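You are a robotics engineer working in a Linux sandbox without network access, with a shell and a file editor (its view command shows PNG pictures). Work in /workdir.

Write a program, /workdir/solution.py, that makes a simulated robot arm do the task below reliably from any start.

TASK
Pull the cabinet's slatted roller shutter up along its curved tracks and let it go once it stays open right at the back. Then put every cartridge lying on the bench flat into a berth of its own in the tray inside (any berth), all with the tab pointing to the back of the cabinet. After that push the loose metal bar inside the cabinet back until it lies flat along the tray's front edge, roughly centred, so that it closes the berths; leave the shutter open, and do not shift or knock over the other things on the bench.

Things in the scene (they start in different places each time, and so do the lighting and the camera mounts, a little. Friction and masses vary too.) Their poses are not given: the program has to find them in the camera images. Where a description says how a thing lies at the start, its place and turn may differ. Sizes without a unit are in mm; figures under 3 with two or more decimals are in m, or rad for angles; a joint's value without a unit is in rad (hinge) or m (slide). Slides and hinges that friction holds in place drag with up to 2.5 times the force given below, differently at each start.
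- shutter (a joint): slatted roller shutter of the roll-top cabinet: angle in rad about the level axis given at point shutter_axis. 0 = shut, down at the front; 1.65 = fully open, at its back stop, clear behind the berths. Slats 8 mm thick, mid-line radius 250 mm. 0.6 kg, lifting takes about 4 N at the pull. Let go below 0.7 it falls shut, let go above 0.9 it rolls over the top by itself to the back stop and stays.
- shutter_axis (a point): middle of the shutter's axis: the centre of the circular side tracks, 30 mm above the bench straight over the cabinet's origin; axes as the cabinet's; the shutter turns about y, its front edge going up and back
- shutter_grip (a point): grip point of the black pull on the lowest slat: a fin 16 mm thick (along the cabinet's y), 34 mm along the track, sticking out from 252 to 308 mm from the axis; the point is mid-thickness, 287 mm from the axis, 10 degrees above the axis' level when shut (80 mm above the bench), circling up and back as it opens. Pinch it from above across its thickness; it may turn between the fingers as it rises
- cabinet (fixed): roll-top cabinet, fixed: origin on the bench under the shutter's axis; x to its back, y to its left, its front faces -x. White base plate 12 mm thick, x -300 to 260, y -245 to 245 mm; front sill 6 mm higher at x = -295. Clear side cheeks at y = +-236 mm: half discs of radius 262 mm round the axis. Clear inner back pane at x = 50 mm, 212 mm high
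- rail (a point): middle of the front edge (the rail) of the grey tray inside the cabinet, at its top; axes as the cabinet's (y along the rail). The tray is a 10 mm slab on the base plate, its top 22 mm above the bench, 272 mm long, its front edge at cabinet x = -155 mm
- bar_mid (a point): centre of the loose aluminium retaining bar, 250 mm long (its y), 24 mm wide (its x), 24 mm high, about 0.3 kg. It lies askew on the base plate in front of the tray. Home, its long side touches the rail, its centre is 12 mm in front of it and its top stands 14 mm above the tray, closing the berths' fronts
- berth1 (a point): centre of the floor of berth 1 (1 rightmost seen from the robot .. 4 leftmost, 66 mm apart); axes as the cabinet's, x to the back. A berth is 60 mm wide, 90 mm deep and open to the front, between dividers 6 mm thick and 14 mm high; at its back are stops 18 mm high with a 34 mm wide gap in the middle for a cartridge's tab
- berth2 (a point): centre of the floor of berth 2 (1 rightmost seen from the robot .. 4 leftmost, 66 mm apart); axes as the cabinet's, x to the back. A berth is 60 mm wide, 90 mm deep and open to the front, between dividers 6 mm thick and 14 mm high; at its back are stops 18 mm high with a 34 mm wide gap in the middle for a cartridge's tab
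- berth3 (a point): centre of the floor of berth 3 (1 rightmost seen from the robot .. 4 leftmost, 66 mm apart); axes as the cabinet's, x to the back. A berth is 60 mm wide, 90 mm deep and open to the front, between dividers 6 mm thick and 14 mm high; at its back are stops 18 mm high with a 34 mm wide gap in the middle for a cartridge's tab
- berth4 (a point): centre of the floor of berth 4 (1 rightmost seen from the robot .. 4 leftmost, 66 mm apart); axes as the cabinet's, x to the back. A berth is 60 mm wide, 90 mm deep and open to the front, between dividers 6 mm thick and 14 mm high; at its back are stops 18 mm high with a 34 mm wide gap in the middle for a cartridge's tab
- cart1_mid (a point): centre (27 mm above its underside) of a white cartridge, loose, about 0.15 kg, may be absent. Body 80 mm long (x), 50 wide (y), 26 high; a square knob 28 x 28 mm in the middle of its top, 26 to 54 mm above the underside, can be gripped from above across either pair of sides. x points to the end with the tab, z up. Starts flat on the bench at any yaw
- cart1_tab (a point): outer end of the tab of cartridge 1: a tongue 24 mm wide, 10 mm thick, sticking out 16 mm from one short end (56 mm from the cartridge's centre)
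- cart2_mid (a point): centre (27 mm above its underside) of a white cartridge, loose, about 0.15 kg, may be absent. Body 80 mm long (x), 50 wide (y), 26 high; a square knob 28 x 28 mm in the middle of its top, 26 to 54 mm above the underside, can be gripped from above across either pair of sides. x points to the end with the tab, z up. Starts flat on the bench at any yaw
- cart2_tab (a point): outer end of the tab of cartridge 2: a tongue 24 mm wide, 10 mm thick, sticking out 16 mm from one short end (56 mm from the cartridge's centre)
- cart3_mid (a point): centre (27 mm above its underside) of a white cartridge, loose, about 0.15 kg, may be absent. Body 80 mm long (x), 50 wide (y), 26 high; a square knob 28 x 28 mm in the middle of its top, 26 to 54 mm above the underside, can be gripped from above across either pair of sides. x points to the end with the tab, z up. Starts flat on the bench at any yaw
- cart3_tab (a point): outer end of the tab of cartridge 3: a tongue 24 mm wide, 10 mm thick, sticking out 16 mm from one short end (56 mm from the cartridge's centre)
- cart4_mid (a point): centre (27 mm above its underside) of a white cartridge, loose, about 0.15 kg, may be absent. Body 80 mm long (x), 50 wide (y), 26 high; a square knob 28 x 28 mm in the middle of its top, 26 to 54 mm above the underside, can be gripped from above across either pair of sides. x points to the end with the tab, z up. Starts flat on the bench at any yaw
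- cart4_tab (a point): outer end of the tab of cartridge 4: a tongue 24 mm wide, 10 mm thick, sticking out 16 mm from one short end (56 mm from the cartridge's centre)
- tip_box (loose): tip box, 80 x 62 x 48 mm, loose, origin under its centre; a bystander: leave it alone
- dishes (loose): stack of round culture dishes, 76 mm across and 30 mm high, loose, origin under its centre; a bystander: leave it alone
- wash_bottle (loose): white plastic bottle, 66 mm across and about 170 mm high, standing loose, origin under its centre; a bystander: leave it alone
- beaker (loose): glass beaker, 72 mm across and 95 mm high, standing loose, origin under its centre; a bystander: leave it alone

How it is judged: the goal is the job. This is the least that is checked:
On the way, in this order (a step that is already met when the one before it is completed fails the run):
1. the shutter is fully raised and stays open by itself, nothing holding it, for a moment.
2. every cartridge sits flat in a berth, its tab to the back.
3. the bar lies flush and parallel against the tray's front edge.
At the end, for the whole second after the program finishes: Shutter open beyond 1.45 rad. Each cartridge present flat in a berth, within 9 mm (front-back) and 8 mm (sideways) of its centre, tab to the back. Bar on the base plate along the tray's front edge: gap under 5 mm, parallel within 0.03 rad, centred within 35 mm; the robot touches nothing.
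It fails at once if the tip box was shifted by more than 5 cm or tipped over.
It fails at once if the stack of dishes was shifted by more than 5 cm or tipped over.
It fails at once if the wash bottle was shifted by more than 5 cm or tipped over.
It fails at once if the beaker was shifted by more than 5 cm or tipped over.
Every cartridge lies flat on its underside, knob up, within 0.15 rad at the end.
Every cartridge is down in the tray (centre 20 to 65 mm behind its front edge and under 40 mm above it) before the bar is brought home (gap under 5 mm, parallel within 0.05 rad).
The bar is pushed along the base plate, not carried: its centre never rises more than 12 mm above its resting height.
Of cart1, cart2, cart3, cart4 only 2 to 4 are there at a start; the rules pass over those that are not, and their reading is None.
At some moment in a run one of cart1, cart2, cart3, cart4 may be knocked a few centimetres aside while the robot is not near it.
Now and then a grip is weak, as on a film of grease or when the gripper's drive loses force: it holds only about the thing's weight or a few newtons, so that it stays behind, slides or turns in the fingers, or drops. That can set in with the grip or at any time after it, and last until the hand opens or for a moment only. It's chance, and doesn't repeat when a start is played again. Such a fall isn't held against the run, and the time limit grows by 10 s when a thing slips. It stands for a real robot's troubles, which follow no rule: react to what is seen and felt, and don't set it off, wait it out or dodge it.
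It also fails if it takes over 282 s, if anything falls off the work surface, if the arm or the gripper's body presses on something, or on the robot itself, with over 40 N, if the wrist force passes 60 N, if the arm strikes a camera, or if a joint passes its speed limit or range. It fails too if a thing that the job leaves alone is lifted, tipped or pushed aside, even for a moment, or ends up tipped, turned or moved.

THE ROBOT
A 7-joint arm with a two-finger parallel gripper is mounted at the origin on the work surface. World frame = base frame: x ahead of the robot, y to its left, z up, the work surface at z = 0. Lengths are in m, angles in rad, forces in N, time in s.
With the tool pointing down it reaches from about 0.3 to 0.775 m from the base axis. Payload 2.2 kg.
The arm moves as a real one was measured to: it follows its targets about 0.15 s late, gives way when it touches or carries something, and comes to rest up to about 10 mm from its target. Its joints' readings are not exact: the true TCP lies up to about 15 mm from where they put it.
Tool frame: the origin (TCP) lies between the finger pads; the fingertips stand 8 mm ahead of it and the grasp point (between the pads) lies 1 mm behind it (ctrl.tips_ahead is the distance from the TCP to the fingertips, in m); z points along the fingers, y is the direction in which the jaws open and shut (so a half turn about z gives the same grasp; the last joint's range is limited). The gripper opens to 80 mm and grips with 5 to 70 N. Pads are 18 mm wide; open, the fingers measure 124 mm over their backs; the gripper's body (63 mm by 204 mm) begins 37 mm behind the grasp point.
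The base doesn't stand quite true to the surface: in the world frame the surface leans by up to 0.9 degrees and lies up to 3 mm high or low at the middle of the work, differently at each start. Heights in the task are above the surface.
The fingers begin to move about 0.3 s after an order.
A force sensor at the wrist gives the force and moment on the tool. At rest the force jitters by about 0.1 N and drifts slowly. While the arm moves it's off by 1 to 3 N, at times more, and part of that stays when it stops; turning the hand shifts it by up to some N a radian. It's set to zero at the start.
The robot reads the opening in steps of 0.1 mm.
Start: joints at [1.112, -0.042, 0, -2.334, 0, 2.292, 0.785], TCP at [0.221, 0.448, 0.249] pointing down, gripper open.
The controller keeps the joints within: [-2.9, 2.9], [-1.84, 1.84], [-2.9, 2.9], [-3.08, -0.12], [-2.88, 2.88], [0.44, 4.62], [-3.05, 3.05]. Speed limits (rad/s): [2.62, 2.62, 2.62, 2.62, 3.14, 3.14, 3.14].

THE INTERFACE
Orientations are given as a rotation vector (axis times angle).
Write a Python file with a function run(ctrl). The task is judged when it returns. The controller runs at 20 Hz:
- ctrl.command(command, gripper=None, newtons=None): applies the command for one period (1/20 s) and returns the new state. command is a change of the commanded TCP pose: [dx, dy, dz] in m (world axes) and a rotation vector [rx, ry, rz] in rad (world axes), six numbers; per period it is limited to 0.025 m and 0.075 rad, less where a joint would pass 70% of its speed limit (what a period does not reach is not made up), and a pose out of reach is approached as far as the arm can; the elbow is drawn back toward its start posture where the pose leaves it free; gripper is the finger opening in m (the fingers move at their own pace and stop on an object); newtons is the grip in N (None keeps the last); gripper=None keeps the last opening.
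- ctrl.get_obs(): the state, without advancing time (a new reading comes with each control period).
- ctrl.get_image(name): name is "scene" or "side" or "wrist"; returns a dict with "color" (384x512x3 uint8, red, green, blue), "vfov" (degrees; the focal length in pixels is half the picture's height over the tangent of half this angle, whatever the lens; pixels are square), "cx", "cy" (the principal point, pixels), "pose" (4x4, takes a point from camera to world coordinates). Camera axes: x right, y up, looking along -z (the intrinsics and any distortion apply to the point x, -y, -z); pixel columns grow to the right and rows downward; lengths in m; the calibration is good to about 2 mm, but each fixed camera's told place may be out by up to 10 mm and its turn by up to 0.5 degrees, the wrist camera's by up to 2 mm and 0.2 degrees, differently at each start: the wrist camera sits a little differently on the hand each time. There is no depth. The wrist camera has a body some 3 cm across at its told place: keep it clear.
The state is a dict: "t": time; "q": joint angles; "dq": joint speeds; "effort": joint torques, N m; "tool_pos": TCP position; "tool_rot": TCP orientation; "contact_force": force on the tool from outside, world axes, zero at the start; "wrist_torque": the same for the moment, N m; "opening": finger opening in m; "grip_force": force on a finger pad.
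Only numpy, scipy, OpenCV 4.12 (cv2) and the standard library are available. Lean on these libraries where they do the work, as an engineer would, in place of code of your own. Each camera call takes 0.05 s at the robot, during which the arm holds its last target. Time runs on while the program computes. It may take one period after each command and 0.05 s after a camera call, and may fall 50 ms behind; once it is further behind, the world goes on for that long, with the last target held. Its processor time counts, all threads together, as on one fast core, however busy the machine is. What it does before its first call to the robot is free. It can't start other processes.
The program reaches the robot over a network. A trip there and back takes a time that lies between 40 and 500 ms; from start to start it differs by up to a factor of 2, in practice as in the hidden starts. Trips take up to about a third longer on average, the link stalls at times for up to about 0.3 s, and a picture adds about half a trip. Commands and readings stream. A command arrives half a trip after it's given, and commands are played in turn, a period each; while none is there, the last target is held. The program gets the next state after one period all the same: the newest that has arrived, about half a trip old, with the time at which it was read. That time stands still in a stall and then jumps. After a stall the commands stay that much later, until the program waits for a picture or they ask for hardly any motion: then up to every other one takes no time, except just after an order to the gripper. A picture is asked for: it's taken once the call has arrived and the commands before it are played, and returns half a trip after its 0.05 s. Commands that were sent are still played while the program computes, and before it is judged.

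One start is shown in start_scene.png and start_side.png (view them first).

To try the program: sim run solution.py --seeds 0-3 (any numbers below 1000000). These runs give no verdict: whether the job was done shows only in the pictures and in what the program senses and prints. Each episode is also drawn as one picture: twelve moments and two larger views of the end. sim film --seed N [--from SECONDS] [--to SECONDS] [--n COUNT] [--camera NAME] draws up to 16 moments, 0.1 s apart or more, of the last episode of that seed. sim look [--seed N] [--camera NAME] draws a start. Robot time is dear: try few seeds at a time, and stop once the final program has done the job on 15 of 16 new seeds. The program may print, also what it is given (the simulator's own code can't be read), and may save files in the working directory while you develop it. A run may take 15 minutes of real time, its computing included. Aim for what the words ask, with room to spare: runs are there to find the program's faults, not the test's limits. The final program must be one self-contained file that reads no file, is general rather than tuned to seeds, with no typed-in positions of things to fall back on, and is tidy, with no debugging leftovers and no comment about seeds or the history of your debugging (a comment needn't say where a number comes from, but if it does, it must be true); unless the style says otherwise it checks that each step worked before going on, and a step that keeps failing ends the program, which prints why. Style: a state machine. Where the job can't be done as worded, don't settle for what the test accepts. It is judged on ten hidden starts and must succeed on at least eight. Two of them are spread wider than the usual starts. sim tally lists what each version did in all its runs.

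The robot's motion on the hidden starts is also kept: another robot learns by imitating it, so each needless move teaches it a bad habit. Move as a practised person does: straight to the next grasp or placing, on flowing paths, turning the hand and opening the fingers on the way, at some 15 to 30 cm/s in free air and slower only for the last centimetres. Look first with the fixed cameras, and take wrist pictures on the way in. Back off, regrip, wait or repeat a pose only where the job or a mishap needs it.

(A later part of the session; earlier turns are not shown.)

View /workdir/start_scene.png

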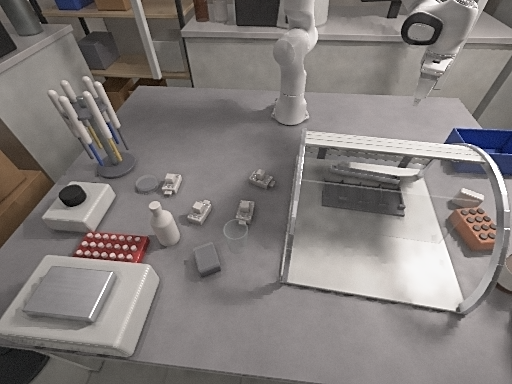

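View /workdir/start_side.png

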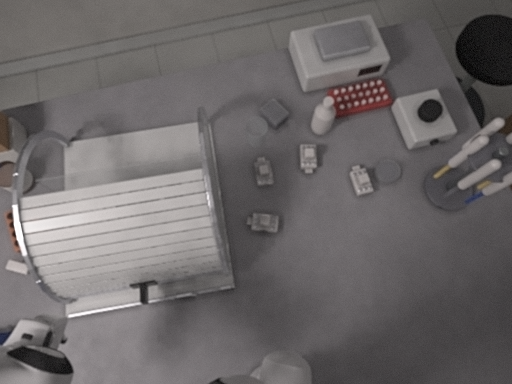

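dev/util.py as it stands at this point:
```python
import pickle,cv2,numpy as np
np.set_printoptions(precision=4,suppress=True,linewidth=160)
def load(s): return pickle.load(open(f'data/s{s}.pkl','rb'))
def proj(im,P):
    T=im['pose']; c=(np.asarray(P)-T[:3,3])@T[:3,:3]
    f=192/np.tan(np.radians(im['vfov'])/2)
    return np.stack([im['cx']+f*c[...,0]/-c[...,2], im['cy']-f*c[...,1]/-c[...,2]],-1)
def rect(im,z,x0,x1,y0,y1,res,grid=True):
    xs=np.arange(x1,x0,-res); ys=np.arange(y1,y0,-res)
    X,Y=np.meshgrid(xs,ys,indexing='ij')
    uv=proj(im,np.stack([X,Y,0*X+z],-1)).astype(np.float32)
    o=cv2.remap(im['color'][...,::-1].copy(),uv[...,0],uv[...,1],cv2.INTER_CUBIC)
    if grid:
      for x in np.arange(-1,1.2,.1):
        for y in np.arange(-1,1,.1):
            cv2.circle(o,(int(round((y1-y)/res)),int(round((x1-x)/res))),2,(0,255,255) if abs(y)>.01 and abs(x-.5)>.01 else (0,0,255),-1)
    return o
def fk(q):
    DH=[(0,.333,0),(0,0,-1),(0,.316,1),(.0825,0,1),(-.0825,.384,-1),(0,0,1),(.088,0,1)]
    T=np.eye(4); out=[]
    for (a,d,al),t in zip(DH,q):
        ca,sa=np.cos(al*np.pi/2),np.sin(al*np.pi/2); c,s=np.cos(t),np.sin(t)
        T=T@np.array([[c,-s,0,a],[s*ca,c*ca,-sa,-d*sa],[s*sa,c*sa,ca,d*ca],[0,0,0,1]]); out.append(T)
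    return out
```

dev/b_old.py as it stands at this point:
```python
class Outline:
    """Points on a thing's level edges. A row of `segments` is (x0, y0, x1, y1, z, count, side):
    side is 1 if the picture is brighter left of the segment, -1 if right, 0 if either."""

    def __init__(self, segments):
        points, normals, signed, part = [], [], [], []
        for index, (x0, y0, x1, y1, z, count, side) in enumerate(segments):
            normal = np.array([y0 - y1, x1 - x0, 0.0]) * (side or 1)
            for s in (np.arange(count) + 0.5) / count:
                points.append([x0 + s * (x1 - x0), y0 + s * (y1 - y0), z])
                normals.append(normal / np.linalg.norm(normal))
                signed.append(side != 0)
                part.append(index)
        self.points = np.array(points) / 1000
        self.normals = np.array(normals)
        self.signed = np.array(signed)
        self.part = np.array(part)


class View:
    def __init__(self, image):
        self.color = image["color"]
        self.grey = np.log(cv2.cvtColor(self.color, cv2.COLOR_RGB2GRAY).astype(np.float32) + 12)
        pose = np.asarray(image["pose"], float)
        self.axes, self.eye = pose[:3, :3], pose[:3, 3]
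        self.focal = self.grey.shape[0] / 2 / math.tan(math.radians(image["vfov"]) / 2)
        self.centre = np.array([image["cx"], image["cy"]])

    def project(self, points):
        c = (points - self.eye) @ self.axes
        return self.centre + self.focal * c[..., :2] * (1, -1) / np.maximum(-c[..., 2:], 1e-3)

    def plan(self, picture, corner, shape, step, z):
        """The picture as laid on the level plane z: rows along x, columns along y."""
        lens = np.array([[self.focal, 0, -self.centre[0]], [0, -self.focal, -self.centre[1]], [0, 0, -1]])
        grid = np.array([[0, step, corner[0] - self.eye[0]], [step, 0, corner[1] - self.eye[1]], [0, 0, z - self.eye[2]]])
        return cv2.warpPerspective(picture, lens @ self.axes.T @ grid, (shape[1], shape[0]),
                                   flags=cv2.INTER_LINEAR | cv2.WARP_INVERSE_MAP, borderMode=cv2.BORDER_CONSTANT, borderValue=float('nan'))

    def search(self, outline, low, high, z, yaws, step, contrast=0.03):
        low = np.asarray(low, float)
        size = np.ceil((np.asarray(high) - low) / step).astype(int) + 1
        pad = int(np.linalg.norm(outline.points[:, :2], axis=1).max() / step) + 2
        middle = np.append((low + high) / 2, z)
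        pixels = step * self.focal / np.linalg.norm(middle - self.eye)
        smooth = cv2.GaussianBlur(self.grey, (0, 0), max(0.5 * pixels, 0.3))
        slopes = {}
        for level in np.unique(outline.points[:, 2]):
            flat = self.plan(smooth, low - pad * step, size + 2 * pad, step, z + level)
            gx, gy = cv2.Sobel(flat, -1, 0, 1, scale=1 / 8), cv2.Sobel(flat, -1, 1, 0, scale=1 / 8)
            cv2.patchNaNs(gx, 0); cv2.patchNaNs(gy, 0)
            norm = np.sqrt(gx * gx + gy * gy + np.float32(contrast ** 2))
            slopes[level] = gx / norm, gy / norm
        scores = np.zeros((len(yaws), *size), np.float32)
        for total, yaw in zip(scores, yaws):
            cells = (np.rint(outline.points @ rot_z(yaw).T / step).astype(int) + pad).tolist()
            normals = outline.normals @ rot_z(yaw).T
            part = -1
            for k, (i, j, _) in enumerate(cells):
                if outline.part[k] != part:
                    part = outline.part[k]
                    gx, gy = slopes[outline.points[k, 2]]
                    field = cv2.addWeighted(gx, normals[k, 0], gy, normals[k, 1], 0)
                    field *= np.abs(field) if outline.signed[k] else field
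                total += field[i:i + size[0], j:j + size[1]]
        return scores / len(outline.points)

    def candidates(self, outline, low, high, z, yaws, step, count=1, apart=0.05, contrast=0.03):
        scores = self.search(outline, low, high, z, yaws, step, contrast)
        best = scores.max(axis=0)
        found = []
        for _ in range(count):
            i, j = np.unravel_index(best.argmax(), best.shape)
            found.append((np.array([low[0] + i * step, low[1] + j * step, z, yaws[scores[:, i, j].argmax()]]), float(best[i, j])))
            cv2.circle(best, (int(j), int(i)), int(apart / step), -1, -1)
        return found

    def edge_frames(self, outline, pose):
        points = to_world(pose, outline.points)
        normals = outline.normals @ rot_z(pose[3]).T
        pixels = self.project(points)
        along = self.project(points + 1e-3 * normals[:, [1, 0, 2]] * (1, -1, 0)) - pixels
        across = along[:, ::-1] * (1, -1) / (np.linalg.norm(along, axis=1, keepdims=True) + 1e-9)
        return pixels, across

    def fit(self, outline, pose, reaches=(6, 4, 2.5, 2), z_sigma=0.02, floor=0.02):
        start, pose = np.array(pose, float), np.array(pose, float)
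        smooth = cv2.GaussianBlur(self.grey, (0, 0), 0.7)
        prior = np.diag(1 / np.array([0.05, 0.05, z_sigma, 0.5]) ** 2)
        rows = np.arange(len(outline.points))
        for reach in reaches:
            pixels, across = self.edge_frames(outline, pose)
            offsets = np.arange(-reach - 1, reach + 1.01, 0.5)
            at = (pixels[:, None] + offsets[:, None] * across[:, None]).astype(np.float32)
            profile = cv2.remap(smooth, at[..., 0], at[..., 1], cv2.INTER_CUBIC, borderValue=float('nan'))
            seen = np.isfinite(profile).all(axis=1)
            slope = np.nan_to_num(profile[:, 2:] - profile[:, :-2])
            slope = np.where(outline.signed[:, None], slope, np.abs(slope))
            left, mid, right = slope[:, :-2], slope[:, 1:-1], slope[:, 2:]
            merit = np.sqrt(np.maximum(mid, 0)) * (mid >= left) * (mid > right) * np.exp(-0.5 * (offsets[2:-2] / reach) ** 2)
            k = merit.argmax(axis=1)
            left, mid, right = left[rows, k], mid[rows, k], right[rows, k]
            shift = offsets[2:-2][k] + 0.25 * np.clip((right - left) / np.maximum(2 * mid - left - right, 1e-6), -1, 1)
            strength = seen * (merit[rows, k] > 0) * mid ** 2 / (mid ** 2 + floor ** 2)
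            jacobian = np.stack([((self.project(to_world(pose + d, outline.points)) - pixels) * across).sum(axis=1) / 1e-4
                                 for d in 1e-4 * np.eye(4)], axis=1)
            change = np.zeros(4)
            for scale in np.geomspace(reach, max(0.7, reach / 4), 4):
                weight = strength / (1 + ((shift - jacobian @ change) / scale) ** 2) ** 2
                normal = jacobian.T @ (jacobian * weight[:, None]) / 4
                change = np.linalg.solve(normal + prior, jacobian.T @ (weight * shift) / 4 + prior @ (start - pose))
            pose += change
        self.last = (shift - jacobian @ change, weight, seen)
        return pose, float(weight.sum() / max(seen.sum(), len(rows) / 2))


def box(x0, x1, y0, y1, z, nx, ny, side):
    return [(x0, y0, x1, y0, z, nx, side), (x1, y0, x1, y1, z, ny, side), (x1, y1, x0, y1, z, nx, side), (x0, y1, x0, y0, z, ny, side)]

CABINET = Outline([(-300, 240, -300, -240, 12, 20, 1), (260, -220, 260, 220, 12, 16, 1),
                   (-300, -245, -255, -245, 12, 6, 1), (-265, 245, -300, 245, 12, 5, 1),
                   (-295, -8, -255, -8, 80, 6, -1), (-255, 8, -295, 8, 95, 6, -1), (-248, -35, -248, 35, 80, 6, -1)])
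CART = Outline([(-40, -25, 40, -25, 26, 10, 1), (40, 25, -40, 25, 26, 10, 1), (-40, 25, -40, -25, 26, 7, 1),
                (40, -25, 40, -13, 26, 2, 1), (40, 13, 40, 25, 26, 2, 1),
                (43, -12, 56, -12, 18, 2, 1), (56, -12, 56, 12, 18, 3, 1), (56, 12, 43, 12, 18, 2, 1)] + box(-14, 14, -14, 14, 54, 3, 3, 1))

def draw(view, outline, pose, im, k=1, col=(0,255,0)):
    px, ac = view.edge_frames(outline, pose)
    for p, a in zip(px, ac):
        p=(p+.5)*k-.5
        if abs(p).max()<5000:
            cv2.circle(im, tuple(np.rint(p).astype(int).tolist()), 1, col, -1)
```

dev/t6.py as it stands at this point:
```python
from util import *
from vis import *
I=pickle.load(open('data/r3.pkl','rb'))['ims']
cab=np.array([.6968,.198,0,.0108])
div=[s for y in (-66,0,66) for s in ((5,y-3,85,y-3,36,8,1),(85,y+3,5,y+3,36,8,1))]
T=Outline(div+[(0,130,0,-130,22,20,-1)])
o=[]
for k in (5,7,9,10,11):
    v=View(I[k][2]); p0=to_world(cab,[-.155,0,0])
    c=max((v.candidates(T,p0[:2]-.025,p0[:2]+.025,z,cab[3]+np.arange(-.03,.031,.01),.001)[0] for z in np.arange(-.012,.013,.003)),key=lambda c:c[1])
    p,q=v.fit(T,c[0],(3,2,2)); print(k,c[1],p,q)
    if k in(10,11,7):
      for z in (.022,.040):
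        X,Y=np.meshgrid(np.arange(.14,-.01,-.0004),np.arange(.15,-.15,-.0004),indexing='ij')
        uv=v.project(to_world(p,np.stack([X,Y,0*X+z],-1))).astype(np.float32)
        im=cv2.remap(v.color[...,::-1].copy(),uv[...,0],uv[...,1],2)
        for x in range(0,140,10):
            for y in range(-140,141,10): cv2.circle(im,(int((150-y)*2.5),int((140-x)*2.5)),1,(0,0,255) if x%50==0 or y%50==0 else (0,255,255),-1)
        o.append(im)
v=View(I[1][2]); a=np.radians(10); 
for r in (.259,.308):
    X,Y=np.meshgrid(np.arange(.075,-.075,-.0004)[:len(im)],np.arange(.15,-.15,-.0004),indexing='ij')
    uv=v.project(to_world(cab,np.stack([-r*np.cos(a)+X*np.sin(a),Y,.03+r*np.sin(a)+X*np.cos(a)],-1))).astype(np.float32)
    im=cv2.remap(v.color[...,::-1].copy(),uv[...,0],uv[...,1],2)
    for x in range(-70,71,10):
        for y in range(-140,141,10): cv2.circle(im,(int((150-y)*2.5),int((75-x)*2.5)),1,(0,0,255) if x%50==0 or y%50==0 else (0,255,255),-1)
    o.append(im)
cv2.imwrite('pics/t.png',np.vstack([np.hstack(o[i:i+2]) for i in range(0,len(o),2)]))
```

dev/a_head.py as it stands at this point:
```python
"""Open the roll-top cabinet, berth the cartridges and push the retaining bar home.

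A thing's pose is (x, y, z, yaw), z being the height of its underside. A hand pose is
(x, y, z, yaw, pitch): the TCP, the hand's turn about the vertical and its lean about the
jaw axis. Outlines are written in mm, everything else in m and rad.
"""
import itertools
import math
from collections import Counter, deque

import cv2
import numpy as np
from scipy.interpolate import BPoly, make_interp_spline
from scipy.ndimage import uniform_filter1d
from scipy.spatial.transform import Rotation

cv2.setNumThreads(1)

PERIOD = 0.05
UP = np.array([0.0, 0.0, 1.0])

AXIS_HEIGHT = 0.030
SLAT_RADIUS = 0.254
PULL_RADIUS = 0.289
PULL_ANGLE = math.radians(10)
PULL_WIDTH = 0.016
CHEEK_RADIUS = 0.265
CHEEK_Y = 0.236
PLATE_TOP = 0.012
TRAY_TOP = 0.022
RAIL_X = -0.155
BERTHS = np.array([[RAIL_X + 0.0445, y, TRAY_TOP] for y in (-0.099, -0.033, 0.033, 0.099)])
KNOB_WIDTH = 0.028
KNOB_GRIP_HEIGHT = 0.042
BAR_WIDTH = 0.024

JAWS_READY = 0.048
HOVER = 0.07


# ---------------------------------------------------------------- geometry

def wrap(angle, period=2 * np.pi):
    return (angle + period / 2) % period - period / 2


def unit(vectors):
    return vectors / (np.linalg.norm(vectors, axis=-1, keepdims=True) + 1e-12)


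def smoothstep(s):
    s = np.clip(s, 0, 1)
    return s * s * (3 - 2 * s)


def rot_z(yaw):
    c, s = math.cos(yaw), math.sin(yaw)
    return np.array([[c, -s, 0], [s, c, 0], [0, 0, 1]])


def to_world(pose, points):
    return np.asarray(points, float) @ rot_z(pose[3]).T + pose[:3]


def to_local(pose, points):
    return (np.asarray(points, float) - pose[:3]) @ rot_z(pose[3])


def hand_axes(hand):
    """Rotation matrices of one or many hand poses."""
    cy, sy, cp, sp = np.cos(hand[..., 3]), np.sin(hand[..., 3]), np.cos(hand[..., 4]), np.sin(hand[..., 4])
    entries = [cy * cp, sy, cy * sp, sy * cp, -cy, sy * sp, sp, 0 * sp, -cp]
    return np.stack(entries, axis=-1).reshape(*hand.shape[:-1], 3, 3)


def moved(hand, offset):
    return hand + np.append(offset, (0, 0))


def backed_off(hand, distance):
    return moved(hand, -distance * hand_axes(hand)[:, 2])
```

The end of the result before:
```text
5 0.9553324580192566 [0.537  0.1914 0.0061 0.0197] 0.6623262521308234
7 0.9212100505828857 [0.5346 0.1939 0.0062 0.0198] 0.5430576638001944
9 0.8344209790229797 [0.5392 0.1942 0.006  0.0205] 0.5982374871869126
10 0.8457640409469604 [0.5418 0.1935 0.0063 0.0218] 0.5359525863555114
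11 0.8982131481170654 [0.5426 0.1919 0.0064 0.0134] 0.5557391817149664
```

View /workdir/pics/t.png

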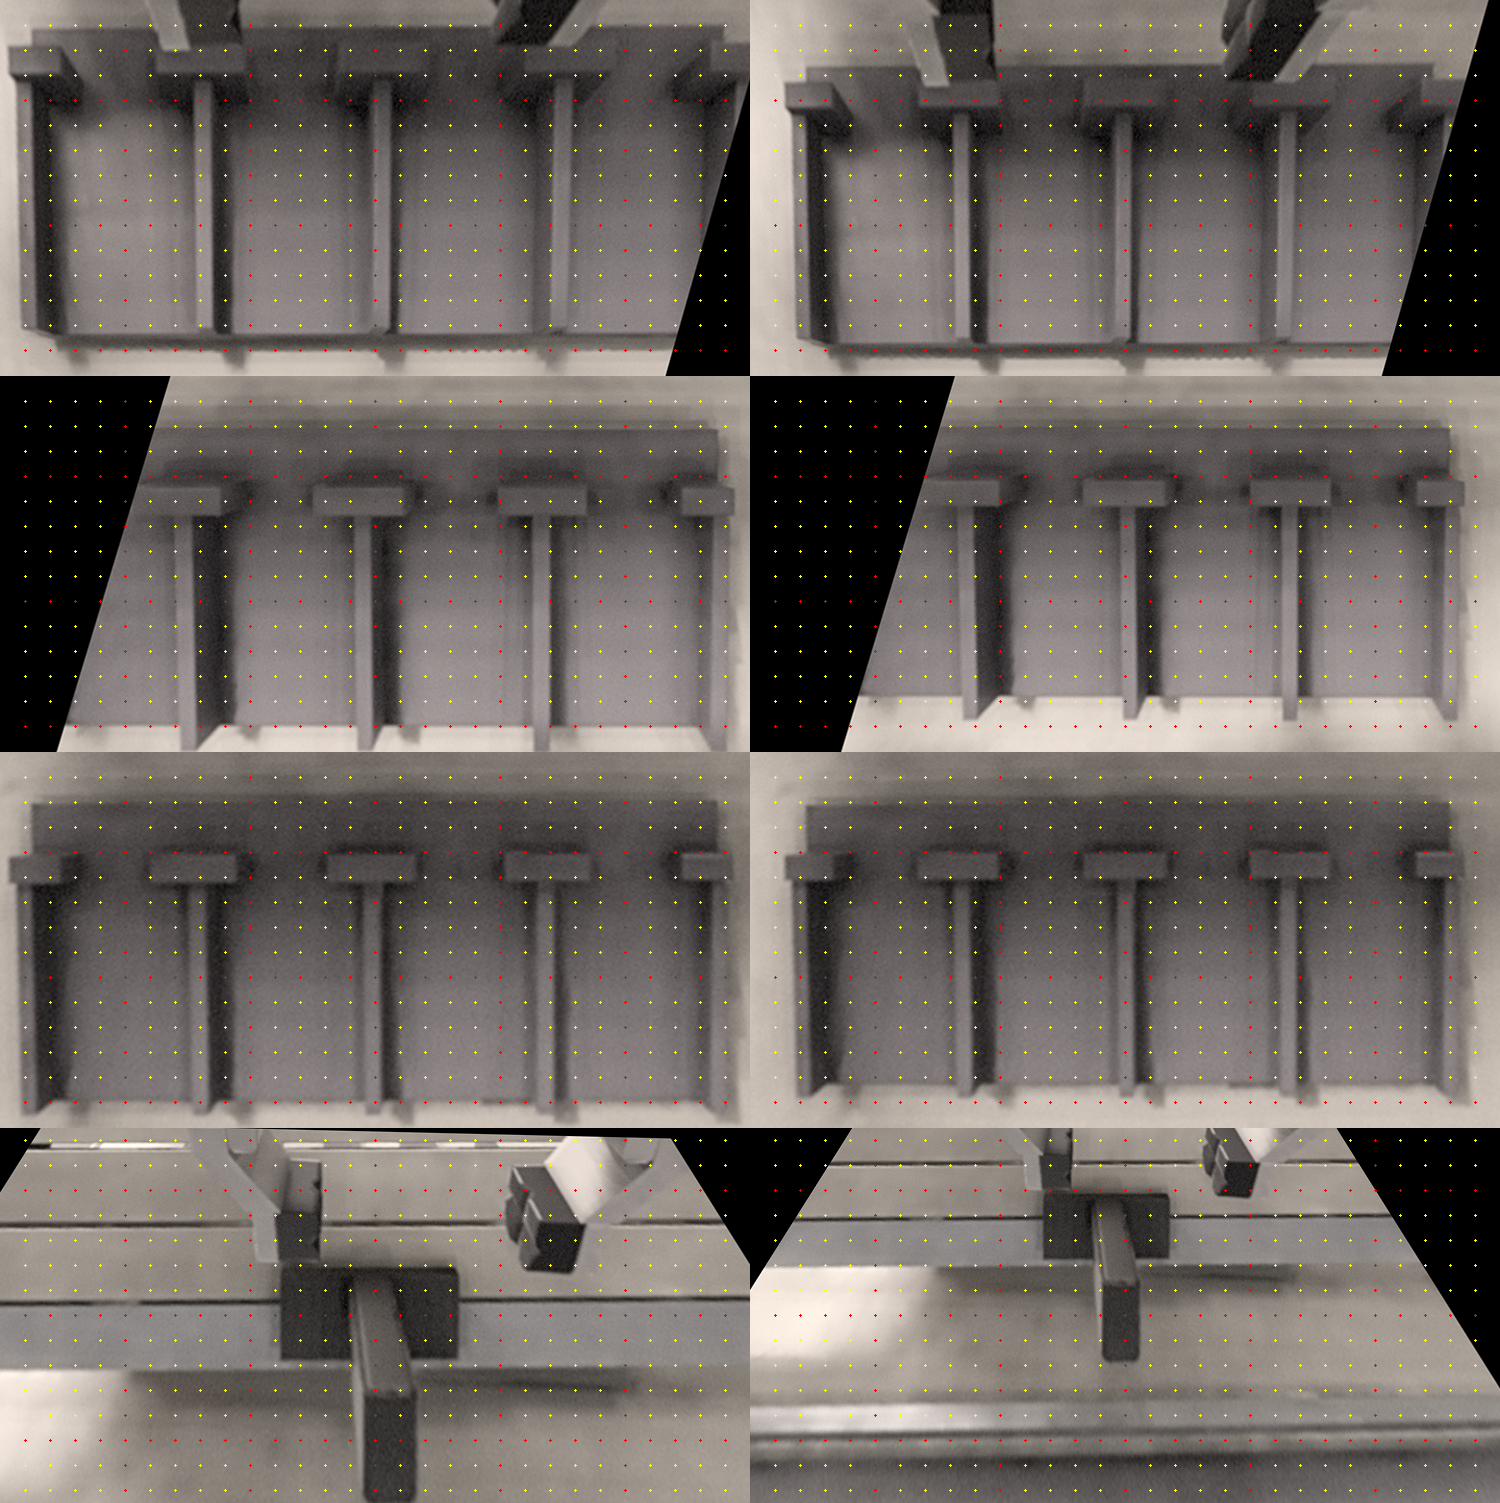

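```bash
cd /workdir; cat > dev/b_vision.py <<'E'
# ---------------------------------------------------------------- vision

class Outline:
    """Points on a thing's level edges. A segment is (x0, y0, x1, y1, z, points, side), where
    side is 1 if the picture is brighter to its left, -1 if to its right and 0 if it may be either."""

    def __init__(self, segments):
        rows = [(x0 + s * (x1 - x0), y0 + s * (y1 - y0), z, (y0 - y1) * (side or 1), (x1 - x0) * (side or 1), 0, side, part)
                for part, (x0, y0, x1, y1, z, count, side) in enumerate(segments)
                for s in (np.arange(count) + 0.5) / count]
        rows = np.array(rows, float)
        self.points, self.normals = rows[:, :3] / 1000, unit(rows[:, 3:6])
        self.signed, self.part = rows[:, 6] != 0, rows[:, 7]


def rectangle(x0, x1, y0, y1, z, along_x, along_y, side):
    return [(x0, y0, x1, y0, z, along_x, side), (x1, y0, x1, y1, z, along_y, side),
            (x1, y1, x0, y1, z, along_x, side), (x0, y1, x0, y0, z, along_y, side)]


def arc(radius, z, count, side, span=(0, 2 * np.pi), y=0):
    angles, step = np.linspace(*span, count + 1, retstep=True)
    corners = radius / math.cos(step / 2) * np.stack([np.cos(angles), np.sin(angles)], axis=1) + (0, y)
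    return [(*a, *b, z, 1, side) for a, b in zip(corners, corners[1:])]


def corners_of(xs, ys, zs):
    return np.array(list(itertools.product(xs, ys, zs))) / 1000


SHUT_CABINET = Outline(
    [(-300, 240, -300, -240, 12, 16, 1), (260, -220, 260, 220, 12, 12, 1),      # base plate
     (-300, -245, -255, -245, 12, 5, 1), (-265, 245, -300, 245, 12, 4, 1),
     (-20, -200, -20, 220, 283, 12, 0), (-30, 222, -70, 222, 279, 4, 0),        # top slat
     (-295, -8, -255, -8, 80, 5, -1), (-255, 8, -295, 8, 95, 5, -1), (-247, -35, -247, 35, 90, 6, -1)])
PULL = Outline(rectangle(-18, 18, -35, 35, 258, 8, 12, -1)      # x along the track, z out from the axis
               + [(-16, -7.7, 16, -7.7, 307, 6, 0), (16, 7.7, -16, 7.7, 307, 6, 0), (-17, 7, -17, -7, 307, 5, -1)])
CARTRIDGE = Outline(
    [(-39, -24.7, 39, -24.7, 26, 10, 1), (39, 24.7, -39, 24.7, 26, 10, 1), (-39.7, 24, -39.7, -24, 26, 7, 1),
     (39.7, -24, 39.7, -13, 26, 2, 1), (39.7, 13, 39.7, 24, 26, 2, 1),
     (43, -11.7, 56, -11.7, 18, 2, 1), (55.7, -12, 55.7, 12, 18, 3, 1), (56, 11.7, 43, 11.7, 18, 2, 1)]
    + rectangle(-13.6, 13.6, -13.6, 13.6, 54, 3, 3, 1))
BAR = Outline(rectangle(-11.7, 11.7, -124.7, 124.7, 24, 5, 16, 0) + arc(4.5, 24, 6, -1, y=112) + arc(4.5, 24, 6, -1, y=-112))
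BOTTLE = Outline([(-s, -33 * s, s, -33 * s, z, 1, 1) for z in range(20, 101, 20) for s in (1, -1)]    # x away from the camera
                 + arc(14, 170, 8, 1) + arc(33, 2, 6, 0, (np.pi / 2, 1.5 * np.pi)))


def tray_outline(front_face_seen):
    """The tray about the bench point under the rail's middle."""
    segments = [(0, 130, 0, -130, 22, 28, 1 if front_face_seen else -1), (118, -130, 118, 130, 22, 20, -1),
                (102, -136, 118, -136, 22, 3, -1), (118, 136, 102, 136, 22, 3, -1)]
    for y in (-132, -66, 0, 66, 132):
        segments += [(3, y - 3, 85, y - 3, 36, 9, -1 if y == -132 else 1), (85, y + 3, 3, y + 3, 36, 9, -1 if y == 132 else 1)]
        segments += rectangle(88, 98, max(y - 16, -135), min(y + 16, 135), 40, 1, 4, 1)
    return Outline(segments)


CAMERA_PLACE = np.array([0.0798, 0.0167, -0.084])      # the wrist camera in the tool frame
CAMERA_AXES = np.array([[0, 0.931, 0.365], [1, 0, 0], [0, 0.365, -0.931]])


class View:
    """One calibrated picture, in which outlines are searched for and fitted."""

    def __init__(self, image):
        self.grey = np.log(cv2.cvtColor(image["color"], cv2.COLOR_RGB2GRAY).astype(np.float32) + 12)
        pose = np.array(image["pose"], float)
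        self.axes, self.eye = pose[:3, :3], pose[:3, 3]
        self.focal = self.grey.shape[0] / 2 / math.tan(math.radians(image["vfov"]) / 2)
        self.centre = np.array([image["cx"], image["cy"]])

    def in_frame(self, origin, axes):
        view = copy.copy(self)
        view.eye, view.axes, view.grey = (self.eye - origin) @ axes, axes.T @ self.axes, self.grey.copy()
        return view

    def tool_frame(self):
        """For a wrist picture, the TCP and the tool's axes at the moment it was taken."""
        axes = self.axes @ CAMERA_AXES.T
        return self.eye - axes @ CAMERA_PLACE, axes

    def project(self, points):
        c = (points - self.eye) @ self.axes
        return self.centre + self.focal * c[..., :2] * (1, -1) / np.maximum(-c[..., 2:], 1e-3)

    def hide(self, points):
        """Leave out the part of the picture that a convex body covers."""
        mask = np.zeros(self.grey.shape, np.uint8)
        cv2.fillConvexPoly(mask, cv2.convexHull(self.project(points).astype(np.int32)), 1)
        self.grey = np.where(mask, np.float32("nan"), self.grey)

    def hide_fingers(self, opening):
        origin, axes = self.tool_frame()
        y = 500 * opening
        finger = np.vstack([corners_of((-11, 11), (y - 2, y + 17), (10,)), corners_of((-13, 13), (y - 2, y + 28), (-40,))])
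        for side in (1, -1):
            self.hide(origin + (finger * (1, side, 1)) @ axes.T)

    def hide_cartridge(self, pose):
        for part in (((-43, 43), (-28, 28), (0, 28)), ((40, 59), (-15, 15), (6, 20)), ((-17, 17), (-17, 17), (26, 56))):
            self.hide(to_world(pose, corners_of(*part)))

    @staticmethod
    def sample(picture, pixels):
        pixels = pixels.astype(np.float32)
        return cv2.remap(picture, pixels[..., 0], pixels[..., 1], cv2.INTER_CUBIC, borderValue=math.nan)

    def plan(self, picture, corner, shape, step, z):
        """The picture as laid on the level plane z: rows along x, columns along y."""
        lens = np.array([[self.focal, 0, -self.centre[0]], [0, -self.focal, -self.centre[1]], [0, 0, -1]])
        grid = np.column_stack([(0, step, 0), (step, 0, 0), np.append(corner, z) - self.eye])
        return cv2.warpPerspective(picture, lens @ self.axes.T @ grid, (int(shape[1]), int(shape[0])),
                                   flags=cv2.INTER_LINEAR | cv2.WARP_INVERSE_MAP, borderValue=math.nan)

    def search(self, outline, low, high, z, yaws, step):
        """How well the outline's edge directions match, for each yaw and each place on a grid."""
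        size = np.rint((high - low) / step).astype(int) + 1
        pad = int(np.linalg.norm(outline.points[:, :2], axis=1).max() / step) + 2
        middle = np.append((low + high) / 2, z + outline.points[:, 2].mean())
        smooth = cv2.GaussianBlur(self.grey, (7, 7), 0.5 * step * self.focal / np.linalg.norm(middle - self.eye))
        slopes = {}
        for level in np.unique(outline.points[:, 2]):
            flat = self.plan(smooth, low - pad * step, size + 2 * pad, step, z + level)
            gx, gy = (cv2.patchNaNs(cv2.Sobel(flat, -1, *order, scale=1 / 8), 0) for order in ((0, 1), (1, 0)))
            norm = np.sqrt(gx * gx + gy * gy + 0.03 ** 2)
            slopes[level] = gx / norm, gy / norm
        scores = np.zeros((len(yaws), *size), np.float32)
        for total, yaw in zip(scores, yaws):
            cells = (np.rint(outline.points @ rot_z(yaw).T / step).astype(int) + pad).tolist()
            normals = outline.normals @ rot_z(yaw).T
            for k, (i, j, _) in enumerate(cells):
                if k == 0 or outline.part[k] != outline.part[k - 1]:
                    gx, gy = slopes[outline.points[k, 2]]
                    field = cv2.addWeighted(gx, normals[k, 0], gy, normals[k, 1], 0)
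                    field *= np.abs(field) if outline.signed[k] else field
                total += field[i:i + size[0], j:j + size[1]]
        return scores / len(outline.points)

    def edges(self, outline, pose):
        """Where the outline's points fall in the picture, and the direction to their bright side."""
        points = to_world(pose, outline.points)
        tangents = np.cross(outline.normals @ rot_z(pose[3]).T, UP)
        pixels = self.project(points)
        return pixels, unit(self.project(points + 1e-3 * tangents) - pixels)[:, ::-1] * (1, -1)

    def fit(self, outline, pose, reach, z_sigma):
        """Draw the outline onto the edges within `reach` pixels. Returns the pose and its match, 0 to 1."""
        start, pose = np.array(pose, float), np.array(pose, float)
        smooth = cv2.GaussianBlur(self.grey, (5, 5), 0.7)
        prior = np.diag(4 / np.array([0.02, 0.02, z_sigma, 0.3]) ** 2)
        rows = np.arange(len(outline.points))
        for span in np.ceil(np.geomspace(max(reach, 2), 2, 4) - 0.01):
            pixels, across = self.edges(outline, pose)
            offsets = np.arange(-span - 1, span + 1.01, 0.5)
            profile = self.sample(smooth, pixels[:, None] + offsets[:, None] * across[:, None])
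            slope = np.nan_to_num(profile[:, 2:] - profile[:, :-2]) * np.isfinite(profile).all(axis=1, keepdims=True)
            slope = np.where(outline.signed[:, None], slope, np.abs(slope))
            left, mid, right, offsets = slope[:, :-2], slope[:, 1:-1], slope[:, 2:], offsets[2:-2]
            merit = np.maximum(mid, 0) * (mid >= left) * (mid > right) * np.exp(-(offsets / span) ** 2)
            k = merit.argmax(axis=1)
            left, mid, right = left[rows, k], mid[rows, k], right[rows, k]
            shift = offsets[k] + 0.25 * np.clip((right - left) / np.maximum(2 * mid - left - right, 1e-6), -1, 1)
            strength = (merit[rows, k] > 0) * mid ** 2 / (mid ** 2 + 0.02 ** 2)
            nudged = [self.project(to_world(pose + nudge, outline.points)) for nudge in 1e-4 * np.eye(4)]
            jacobian = ((nudged - pixels) * across).sum(axis=2).T / 1e-4
            change = np.zeros(4)
            for scale in np.geomspace(span, max(1, span / 3), 4):
                weighted = jacobian.T * strength / (1 + ((shift - jacobian @ change) / scale) ** 2) ** 2
                change = np.linalg.solve(weighted @ jacobian + prior, weighted @ shift + prior @ (start - pose))
            pose += change
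        return pose, self.match(smooth, outline, pose)

    def match(self, smooth, outline, pose):
        """The share of the outline's visible points that lie on an edge running the right way."""
        pixels, across = self.edges(outline, pose)
        at = pixels[:, None] + np.array([[-1], [0], [1]]) * across[:, None]
        rise, skew = (self.sample(smooth, at + d[:, None]) - self.sample(smooth, at - d[:, None])
                      for d in (across, across[:, ::-1] * (1, -1)))
        rise = np.where(outline.signed[:, None], np.maximum(rise, 0), rise)
        good = (rise ** 2 / (rise ** 2 + 3 * skew ** 2 + 0.04 ** 2)).max(axis=1)
        return float(np.nansum(good) / max(np.isfinite(good).sum(), len(good) / 4))

    def find(self, outline, guess, spread, turn, step, heights=(0,), count=1, z_sigma=0.02):
        """The best fits, as (pose, match), within `spread` metres and `turn` radians of the guess."""
        low, high = guess[:2] - spread, guess[:2] + spread
        turns = math.ceil(turn * np.linalg.norm(outline.points[:, :2], axis=1).mean() / (2 * step))
        yaws = guess[3] + np.linspace(-turn, turn, 2 * turns + 1)
        scores = np.concatenate([self.search(outline, low, high, guess[2] + z, yaws, step) for z in heights])
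        best, found = scores.max(axis=0), []
        for _ in range(count):
            i, j = np.unravel_index(best.argmax(), best.shape)
            level, k = divmod(scores[:, i, j].argmax(), len(yaws))
            pose = np.array([low[0] + i * step, low[1] + j * step, guess[2] + heights[level], yaws[k]])
            distance = np.linalg.norm(to_world(pose, outline.points.mean(axis=0)) - self.eye)
            found.append(self.fit(outline, pose, 1.7 * step * self.focal / distance, z_sigma))
            cv2.circle(best, (int(j), int(i)), 5, -1, -1)
        return sorted(found, key=lambda fit: -fit[1])


WORKSPACE_LOW, WORKSPACE_HIGH = np.array([0.1, -0.75]), np.array([0.9, 0.65])


def find_cabinet(side):
    middle = np.array([0.7, 0, 0, 0])
    return side.find(SHUT_CABINET, middle, np.array([0.25, 0.5]), 0.4, 0.005, (-0.009, 0.009), count=4)[0]


def find_cartridges(view, low=WORKSPACE_LOW, high=WORKSPACE_HIGH, heights=(0,), z_sigma=0.004):
    """Poses of the upright cartridges in an area."""
    middle = np.append((low + high) / 2, (0, 0))
    poses = []
    for pose, match in view.find(CARTRIDGE, middle, (high - low) / 2, np.pi, 0.003, heights, 8, z_sigma):
        if match > 0.7 and all(np.linalg.norm((pose - other)[:2]) > 0.04 for other in poses):
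            poses.append(pose)
    return poses


def agreed_peak(maps, step):
    """The place that scores best in all cameras, allowing for their calibration errors."""
    slack = cv2.getStructuringElement(cv2.MORPH_ELLIPSE, (int(0.03 / step) | 1,) * 2)
    total = cv2.GaussianBlur(sum(cv2.dilate(scores, slack) for scores in maps), (0, 0), 1.5)
    return WORKSPACE_LOW + step * np.array(np.unravel_index(total.argmax(), total.shape))


def find_bottle(views):
    maps = []
    for view in views:
        dx, dy = (WORKSPACE_LOW + WORKSPACE_HIGH) / 2 - view.eye[:2]
        bearings = math.atan2(dy, dx) + np.linspace(-1.2, 1.2, 9)
        maps.append(view.search(BOTTLE, WORKSPACE_LOW, WORKSPACE_HIGH, 0, bearings, 0.003).max(axis=0))
    return agreed_peak(maps, 0.003)


def find_beaker(views):
    """The glass shows mainly by its rim, a thin bright ring."""
    step, pad, maps = 0.002, 20, []
    size = np.rint((WORKSPACE_HIGH - WORKSPACE_LOW) / step).astype(int)
    for view in views:
        flat = view.plan(view.grey, WORKSPACE_LOW - pad * step, size + 2 * pad, step, 0.095)
        flat = cv2.GaussianBlur(flat, (0, 0), 1.0)
        xx, xy, yy = (cv2.patchNaNs(cv2.Sobel(flat, -1, *order, scale=-0.25), 0) for order in ((0, 2), (1, 1), (2, 0)))
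        norm = np.sqrt(xx * xx + 2 * xy * xy + yy * yy + 0.006 ** 2)
        xx, xy, yy = xx / norm, xy / norm, yy / norm
        total = np.zeros(size, np.float32)
        for angle in np.arange(24) * np.pi / 24:
            c, s = math.cos(angle), math.sin(angle)
            ridge = c * c * xx + 2 * c * s * xy + s * s * yy
            ridge -= np.abs(xx + yy - ridge)
            for radius in (0.0355 / step, -0.0355 / step):
                i, j = pad + round(radius * c), pad + round(radius * s)
                total += ridge[i:i + size[0], j:j + size[1]]
        maps.append(total)
    return agreed_peak(maps, step)


def find_equipment(side, cabinet, cartridges):
    """Bench points covered by things bigger than the loose ones, as a search tree."""
    def disc(size):
        return cv2.getStructuringElement(cv2.MORPH_ELLIPSE, (size, size))

    view = copy.copy(side)
    view.hide(to_world(cabinet, corners_of((-320, 280), (-270, 270), (0, 290))))
    for pose in cartridges:
        view.hide(to_world(pose, corners_of((-55, 65), (-40, 40), (0, 40))))
    smooth = cv2.GaussianBlur(view.grey, (0, 0), 0.8)
    busy = np.uint8(np.hypot(cv2.Sobel(smooth, -1, 1, 0), cv2.Sobel(smooth, -1, 0, 1)) > 0.25)
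    busy = cv2.morphologyEx(cv2.morphologyEx(busy, cv2.MORPH_CLOSE, disc(21)), cv2.MORPH_OPEN, disc(35))
    low, step = WORKSPACE_LOW - 0.1, 0.02
    covered = view.plan(np.float32(busy), low, (WORKSPACE_HIGH + 0.1 - low) / step, step, 0) > 0.5
    return KDTree(low + step * np.argwhere(covered))


def pull_frame(cabinet, angle):
    """Origin and axes in which the pull's outline is written, for a shutter angle."""
    tilt = Rotation.from_euler("y", angle + PULL_ANGLE - np.pi / 2).as_matrix()
    return to_world(cabinet, AXIS_HEIGHT * UP), rot_z(cabinet[3]) @ tilt


def shutter_angle(scene, cabinet):
    """Read from behind the cabinet, by how far down the back the seams between the slats reach."""
    degrees = np.arange(70, 186, 0.25)
    a, y = np.meshgrid(np.radians(degrees), np.linspace(-0.19, 0.19, 39), indexing="ij")
    points = np.stack([-SLAT_RADIUS * np.cos(a), y, AXIS_HEIGHT + SLAT_RADIUS * np.sin(a)], axis=-1)
    unrolled = cv2.blur(np.nan_to_num(scene.sample(scene.grey, scene.project(to_world(cabinet, points)))), (3, 1))
    dark = cv2.morphologyEx(unrolled, cv2.MORPH_BLACKHAT, np.ones((15, 1), np.uint8))
    seam = (cv2.dilate(dark, np.ones((7, 1), np.uint8)) > 0.08).mean(axis=1) - 0.6
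    angles = np.arange(-3, 100, 0.5)
    seams = angles[:, None] + 78.6 - 6.8 * np.arange(11)
    return math.radians(angles[np.interp(seams, degrees, seam, left=0).sum(axis=1).argmax()])


E
sed -i 's/^import itertools/import copy\nimport itertools/; s/^from scipy.spatial.transform/from scipy.spatial import KDTree\nfrom scipy.spatial.transform/; s/RAIL_X + 0.0445/RAIL_X + 0.044/' dev/a_head.py
cat > dev/sol.py <<'E'
import os
exec(''.join(open(f'dev/{f}.py').read() for f in ('a_head','b_vision','c_motion','d_task') if os.path.exists(f'dev/{f}.py')))
def draw(view, outline, pose, im, k=1, col=(0,255,0)):
    for p in view.edges(outline, pose)[0]:
        p=(p+.5)*k-.5
        if abs(p).max()<5000: cv2.circle(im, tuple(np.rint(p).astype(int).tolist()), 1, col, -1)
E
cat > dev/t7.py <<'E'
from util import *
import sol,time
from sol import *
ap=sol.agreed_peak
def ap2(maps,step):
    global info
    slack = cv2.getStructuringElement(cv2.MORPH_ELLIPSE, (int(0.03 / step) | 1,) * 2)
    T = cv2.GaussianBlur(sum(cv2.dilate(s, slack) for s in maps), (0, 0), 1.5); i,j=np.unravel_index(T.argmax(),T.shape); m=T.max(); cv2.circle(T,(int(j),int(i)),int(.04/step),-99,-1); info='%.2f/%.2f'%(m,T.max())
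    return ap(maps,step)
sol.agreed_peak=ap2
for s in range(24):
    d=load(s); V=[View(d['side']),View(d['scene'])]; t=[time.time()]
    cab,q=find_cabinet(V[0]); t.append(time.time())
    f=V[0].find(CARTRIDGE,np.array([.5,-.05,0,0]),np.array([.4,.7]),np.pi,.003,(0,),8,.004); t.append(time.time())
    b=find_bottle(V); i1=info;t.append(time.time()); k=find_beaker(V);t.append(time.time()); e=find_equipment(V[0],cab,[p for p,m in f if m>.7]);t.append(time.time())
    print(s,np.round(cab,3),'%.2f'%q,np.round([m for p,m in f[:6]],2),b,i1,k,info,e.n,'%.2f'%shutter_angle(V[1],cab),np.round(np.diff(t),2))
I=pickle.load(open('data/r3.pkl','rb'))['ims']; cab=find_cabinet(View(I[0][2]))[0]
print([shutter_angle(View(I[k][2]),cab) for k in (3,4,6)])
v=View(I[1][2]); v.hide_fingers(.048); w=v.in_frame(*pull_frame(cab,0)); print(w.find(PULL,np.zeros(4),.04,0,.0015,np.linspace(-.024,.024,7),2))
for k in (5,7,9,10,11,8,12):
    v=View(I[k][2]); 
    if k<12:v.hide_fingers(.048)
    g=np.append(to_world(cab,[RAIL_X,0,0]),cab[3]); t=time.time()
    print(k,v.find(tray_outline(to_local(g,v.eye)[0]<-.015 and k<12),g,.02,.02,.0015,(-.008,0,.008)),time.time()-t)
    g=np.append(to_world(cab,[-.22,0,.012]),cab[3]); print('   ',v.find(BAR,g,np.array([.05,.07]),.35,.002,count=2,z_sigma=.004))
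E
python3 dev/t7.py
```

```text
0 [ 0.695  0.128 -0.001 -0.076] 0.94 [0.93 0.92 0.91 0.91 0.62 0.58] [ 0.697 -0.321] 1.54/0.83 [ 0.648 -0.71 ] 38.71/36.44 711 0.06 [0.09 0.19 0.09 0.08 0.01]
1 [ 0.662  0.243 -0.004  0.072] 0.92 [0.92 0.92 0.91 0.63 0.63 0.63] [ 0.736 -0.324] 1.56/0.91 [ 0.66  -0.708] 42.92/33.33 550 0.17 [0.08 0.15 0.1  0.08 0.01]
2 [ 0.638  0.245 -0.001 -0.061] 0.89 [0.92 0.89 0.86 0.61 0.54 0.53] [ 0.724 -0.336] 1.71/0.98 [ 0.81  -0.212] 32.80/29.27 569 0.08 [0.07 0.16 0.11 0.07 0.01]
3 [ 0.693  0.198 -0.005  0.015] 0.80 [0.9  0.89 0.88 0.88 0.63 0.62] [ 0.748 -0.354] 1.63/0.81 [ 0.66  -0.712] 44.01/30.47 595 -0.04 [0.07 0.17 0.1  0.08 0.01]
4 [ 0.679  0.238 -0.002 -0.066] 0.89 [0.93 0.91 0.9  0.86 0.54 0.53] [ 0.727 -0.327] 1.32/0.96 [ 0.668 -0.696] 30.05/27.15 580 0.08 [0.07 0.15 0.1  0.08 0.01]
5 [ 0.625  0.233  0.004 -0.036] 0.93 [0.92 0.91 0.67 0.64 0.62 0.6 ] [ 0.724 -0.348] 1.64/0.95 [ 0.658 -0.71 ] 37.96/37.00 543 0.00 [0.07 0.17 0.1  0.07 0.01]
6 [ 0.688  0.21   0.005 -0.023] 0.92 [0.92 0.91 0.89 0.89 0.55 0.51] [ 0.763 -0.36 ] 1.48/0.94 [ 0.664 -0.714] 43.01/38.55 547 0.12 [0.07 0.16 0.11 0.09 0.01]
7 [ 0.609  0.262  0.006 -0.041] 0.86 [0.94 0.88 0.65 0.64 0.62 0.59] [ 0.709 -0.369] 1.56/0.77 [ 0.656 -0.706] 36.19/25.99 550 -0.03 [0.08 0.16 0.1  0.08 0.01]
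8 [ 0.677  0.258 -0.004  0.044] 0.92 [0.92 0.92 0.9  0.6  0.5  0.49] [ 0.682 -0.405] 1.23/0.92 [ 0.658 -0.724] 43.83/21.90 582 0.20 [0.07 0.16 0.11 0.08 0.01]
9 [ 0.67   0.257 -0.01   0.05 ] 0.91 [0.92 0.92 0.91 0.91 0.65 0.61] [ 0.745 -0.357] 1.62/0.92 [ 0.654 -0.7  ] 48.09/28.04 561 -0.05 [0.07 0.15 0.1  0.08 0.01]
10 [ 0.619  0.253  0.005 -0.046] 0.91 [0.93 0.91 0.88 0.6  0.59 0.51] [ 0.694 -0.387] 1.53/0.98 [ 0.658 -0.702] 37.58/21.75 531 0.18 [0.07 0.16 0.1  0.07 0.01]
11 [ 0.599  0.263 -0.001 -0.068] 0.87 [0.89 0.87 0.85 0.61 0.56 0.54] [ 0.709 -0.363] 1.30/0.91 [ 0.668 -0.684] 30.48/21.71 584 -0.03 [0.07 0.15 0.1  0.08 0.01]
12 [ 0.692  0.155 -0.002 -0.037] 0.89 [0.93 0.88 0.84 0.58 0.54 0.52] [ 0.73 -0.33] 1.13/0.88 [ 0.66  -0.714] 44.60/28.88 680 0.17 [0.07 0.15 0.11 0.08 0.01]
13 [ 0.705  0.239 -0.    -0.035] 0.93 [0.91 0.9  0.88 0.88 0.61 0.53] [ 0.763 -0.321] 1.61/0.97 [ 0.652 -0.71 ] 42.79/28.59 553 0.14 [0.07 0.16 0.1  0.08 0.01]
14 [ 0.703  0.214 -0.005  0.069] 0.86 [0.91 0.86 0.62 0.6  0.59 0.57] [ 0.7   -0.369] 1.26/0.90 [ 0.662 -0.71 ] 45.50/24.95 529 -0.05 [0.07 0.15 0.11 0.07 0.01]
15 [ 0.682  0.172 -0.007 -0.078] 0.89 [0.92 0.88 0.87 0.61 0.59 0.52] [ 0.694 -0.357] 1.26/0.90 [ 0.654 -0.7  ] 45.12/42.52 640 -0.02 [0.08 0.17 0.11 0.08 0.01]
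16 [ 0.695  0.106  0.001 -0.015] 0.88 [0.9  0.89 0.85 0.62 0.62 0.62] [ 0.736 -0.351] 1.18/0.88 [ 0.66  -0.702] 46.84/26.45 760 0.16 [0.07 0.16 0.12 0.07 0.01]
17 [ 0.632  0.249  0.005 -0.021] 0.91 [0.92 0.92 0.9  0.87 0.66 0.62] [ 0.742 -0.366] 1.56/0.90 [ 0.664 -0.712] 50.85/28.49 519 0.16 [0.07 0.15 0.09 0.07 0.01]
18 [ 0.643  0.222  0.006 -0.064] 0.92 [0.92 0.92 0.89 0.88 0.63 0.61] [ 0.751 -0.303] 1.55/0.90 [ 0.658 -0.702] 46.66/30.95 619 0.21 [0.07 0.15 0.11 0.08 0.01]
19 [ 0.692  0.192 -0.001 -0.063] 0.87 [0.94 0.9  0.64 0.6  0.59 0.58] [ 0.691 -0.375] 1.18/0.97 [0.776 0.61 ] 41.21/33.25 599 0.06 [0.08 0.15 0.1  0.07 0.01]
20 [ 0.649  0.264 -0.007  0.014] 0.91 [0.92 0.91 0.9  0.64 0.63 0.6 ] [ 0.721 -0.378] 1.35/0.97 [ 0.664 -0.69 ] 34.53/31.38 576 -0.05 [0.1  0.19 0.13 0.09 0.01]
21 [ 0.689  0.162 -0.011 -0.064] 0.79 [0.89 0.88 0.87 0.57 0.56 0.55] [ 0.721 -0.348] 1.38/0.82 [ 0.65  -0.718] 44.98/21.23 704 -0.05 [0.11 0.2  0.14 0.1  0.02]
22 [ 0.649  0.271 -0.005  0.026] 0.84 [0.92 0.91 0.9  0.88 0.64 0.59] [ 0.697 -0.345] 1.62/0.85 [ 0.652 -0.708] 45.41/21.82 590 -0.05 [0.1  0.2  0.14 0.09 0.02]
23 [ 0.587  0.264 -0.006 -0.052] 0.85 [0.93 0.9  0.88 0.82 0.67 0.61] [ 0.691 -0.351] 1.35/0.91 [ 0.65  -0.718] 43.08/26.84 591 -0.03 [0.1  0.2  0.14 0.09 0.02]
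[0.8726646259971648, 1.4486232791552935, 1.4922565104551517]
[(array([0.0089, 0.0033, 0.0005, 0.0017]), 0.8837177052217371), (array([0.0088, 0.0032, 0.0004, 0.0017]), 0.8835064757104013)]
5 [(array([0.545 , 0.1912, 0.0064, 0.0233]), 0.8111929352750483)] 0.0433964729309082
    [(array([ 0.4828,  0.1876,  0.0103, -0.0423]), 0.8712806701660156), (array([ 0.4819,  0.1727,  0.007 , -0.044 ]), 0.5756778717041016)]
7 [(array([0.5412, 0.1939, 0.006 , 0.0229]), 0.7401175825563195)] 0.043860435485839844
    [(array([ 0.4816,  0.1926,  0.0061, -0.0357]), 0.8256447050306532), (array([ 0.5212,  0.2135,  0.0053, -0.2514]), 0.3541368908352322)]
9 [(array([0.5426, 0.1942, 0.0061, 0.0235]), 0.785790654539152)] 0.02719736099243164
    [(array([ 0.4737,  0.1473,  0.0063, -0.0337]), 0.6123175785459322), (array([0.5235, 0.1772, 0.007 , 0.2775]), 0.34975164364545774)]
10 [(array([0.5423, 0.1934, 0.0069, 0.0217]), 0.8468938899945609)] 0.02968740463256836
    [(array([0.5221, 0.1726, 0.0063, 0.1423]), 0.3245962503794077), (array([0.5228, 0.1849, 0.0081, 0.1271]), 0.3201065528683546)]
11 [(array([0.5442, 0.1915, 0.0069, 0.0199]), 0.839370412924855)] 0.029338359832763672
    [(array([ 0.4815,  0.1888,  0.0112, -0.0534]), 0.7994295756022135), (array([0.4876, 0.1912, 0.0069, 0.0539]), 0.5416851396913882)]
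8 [(array([ 0.5381,  0.1976,  0.0033, -0.0167]), 0.5644378066062927)] 0.029242515563964844
    [(array([ 0.4631,  0.1922,  0.0071, -0.0398]), 0.7001659252025463), (array([ 0.4744,  0.2001,  0.0069, -0.1589]), 0.618891248516008)]
12 [(array([ 0.5433,  0.1973, -0.0074, -0.0047]), 0.3417347386940238)] 0.029488325119018555
    [(array([ 0.4882,  0.1936,  0.0068, -0.1554]), 0.4016119285866066), (array([ 0.4843,  0.1746,  0.0066, -0.1712]), 0.38995304814091436)]
```

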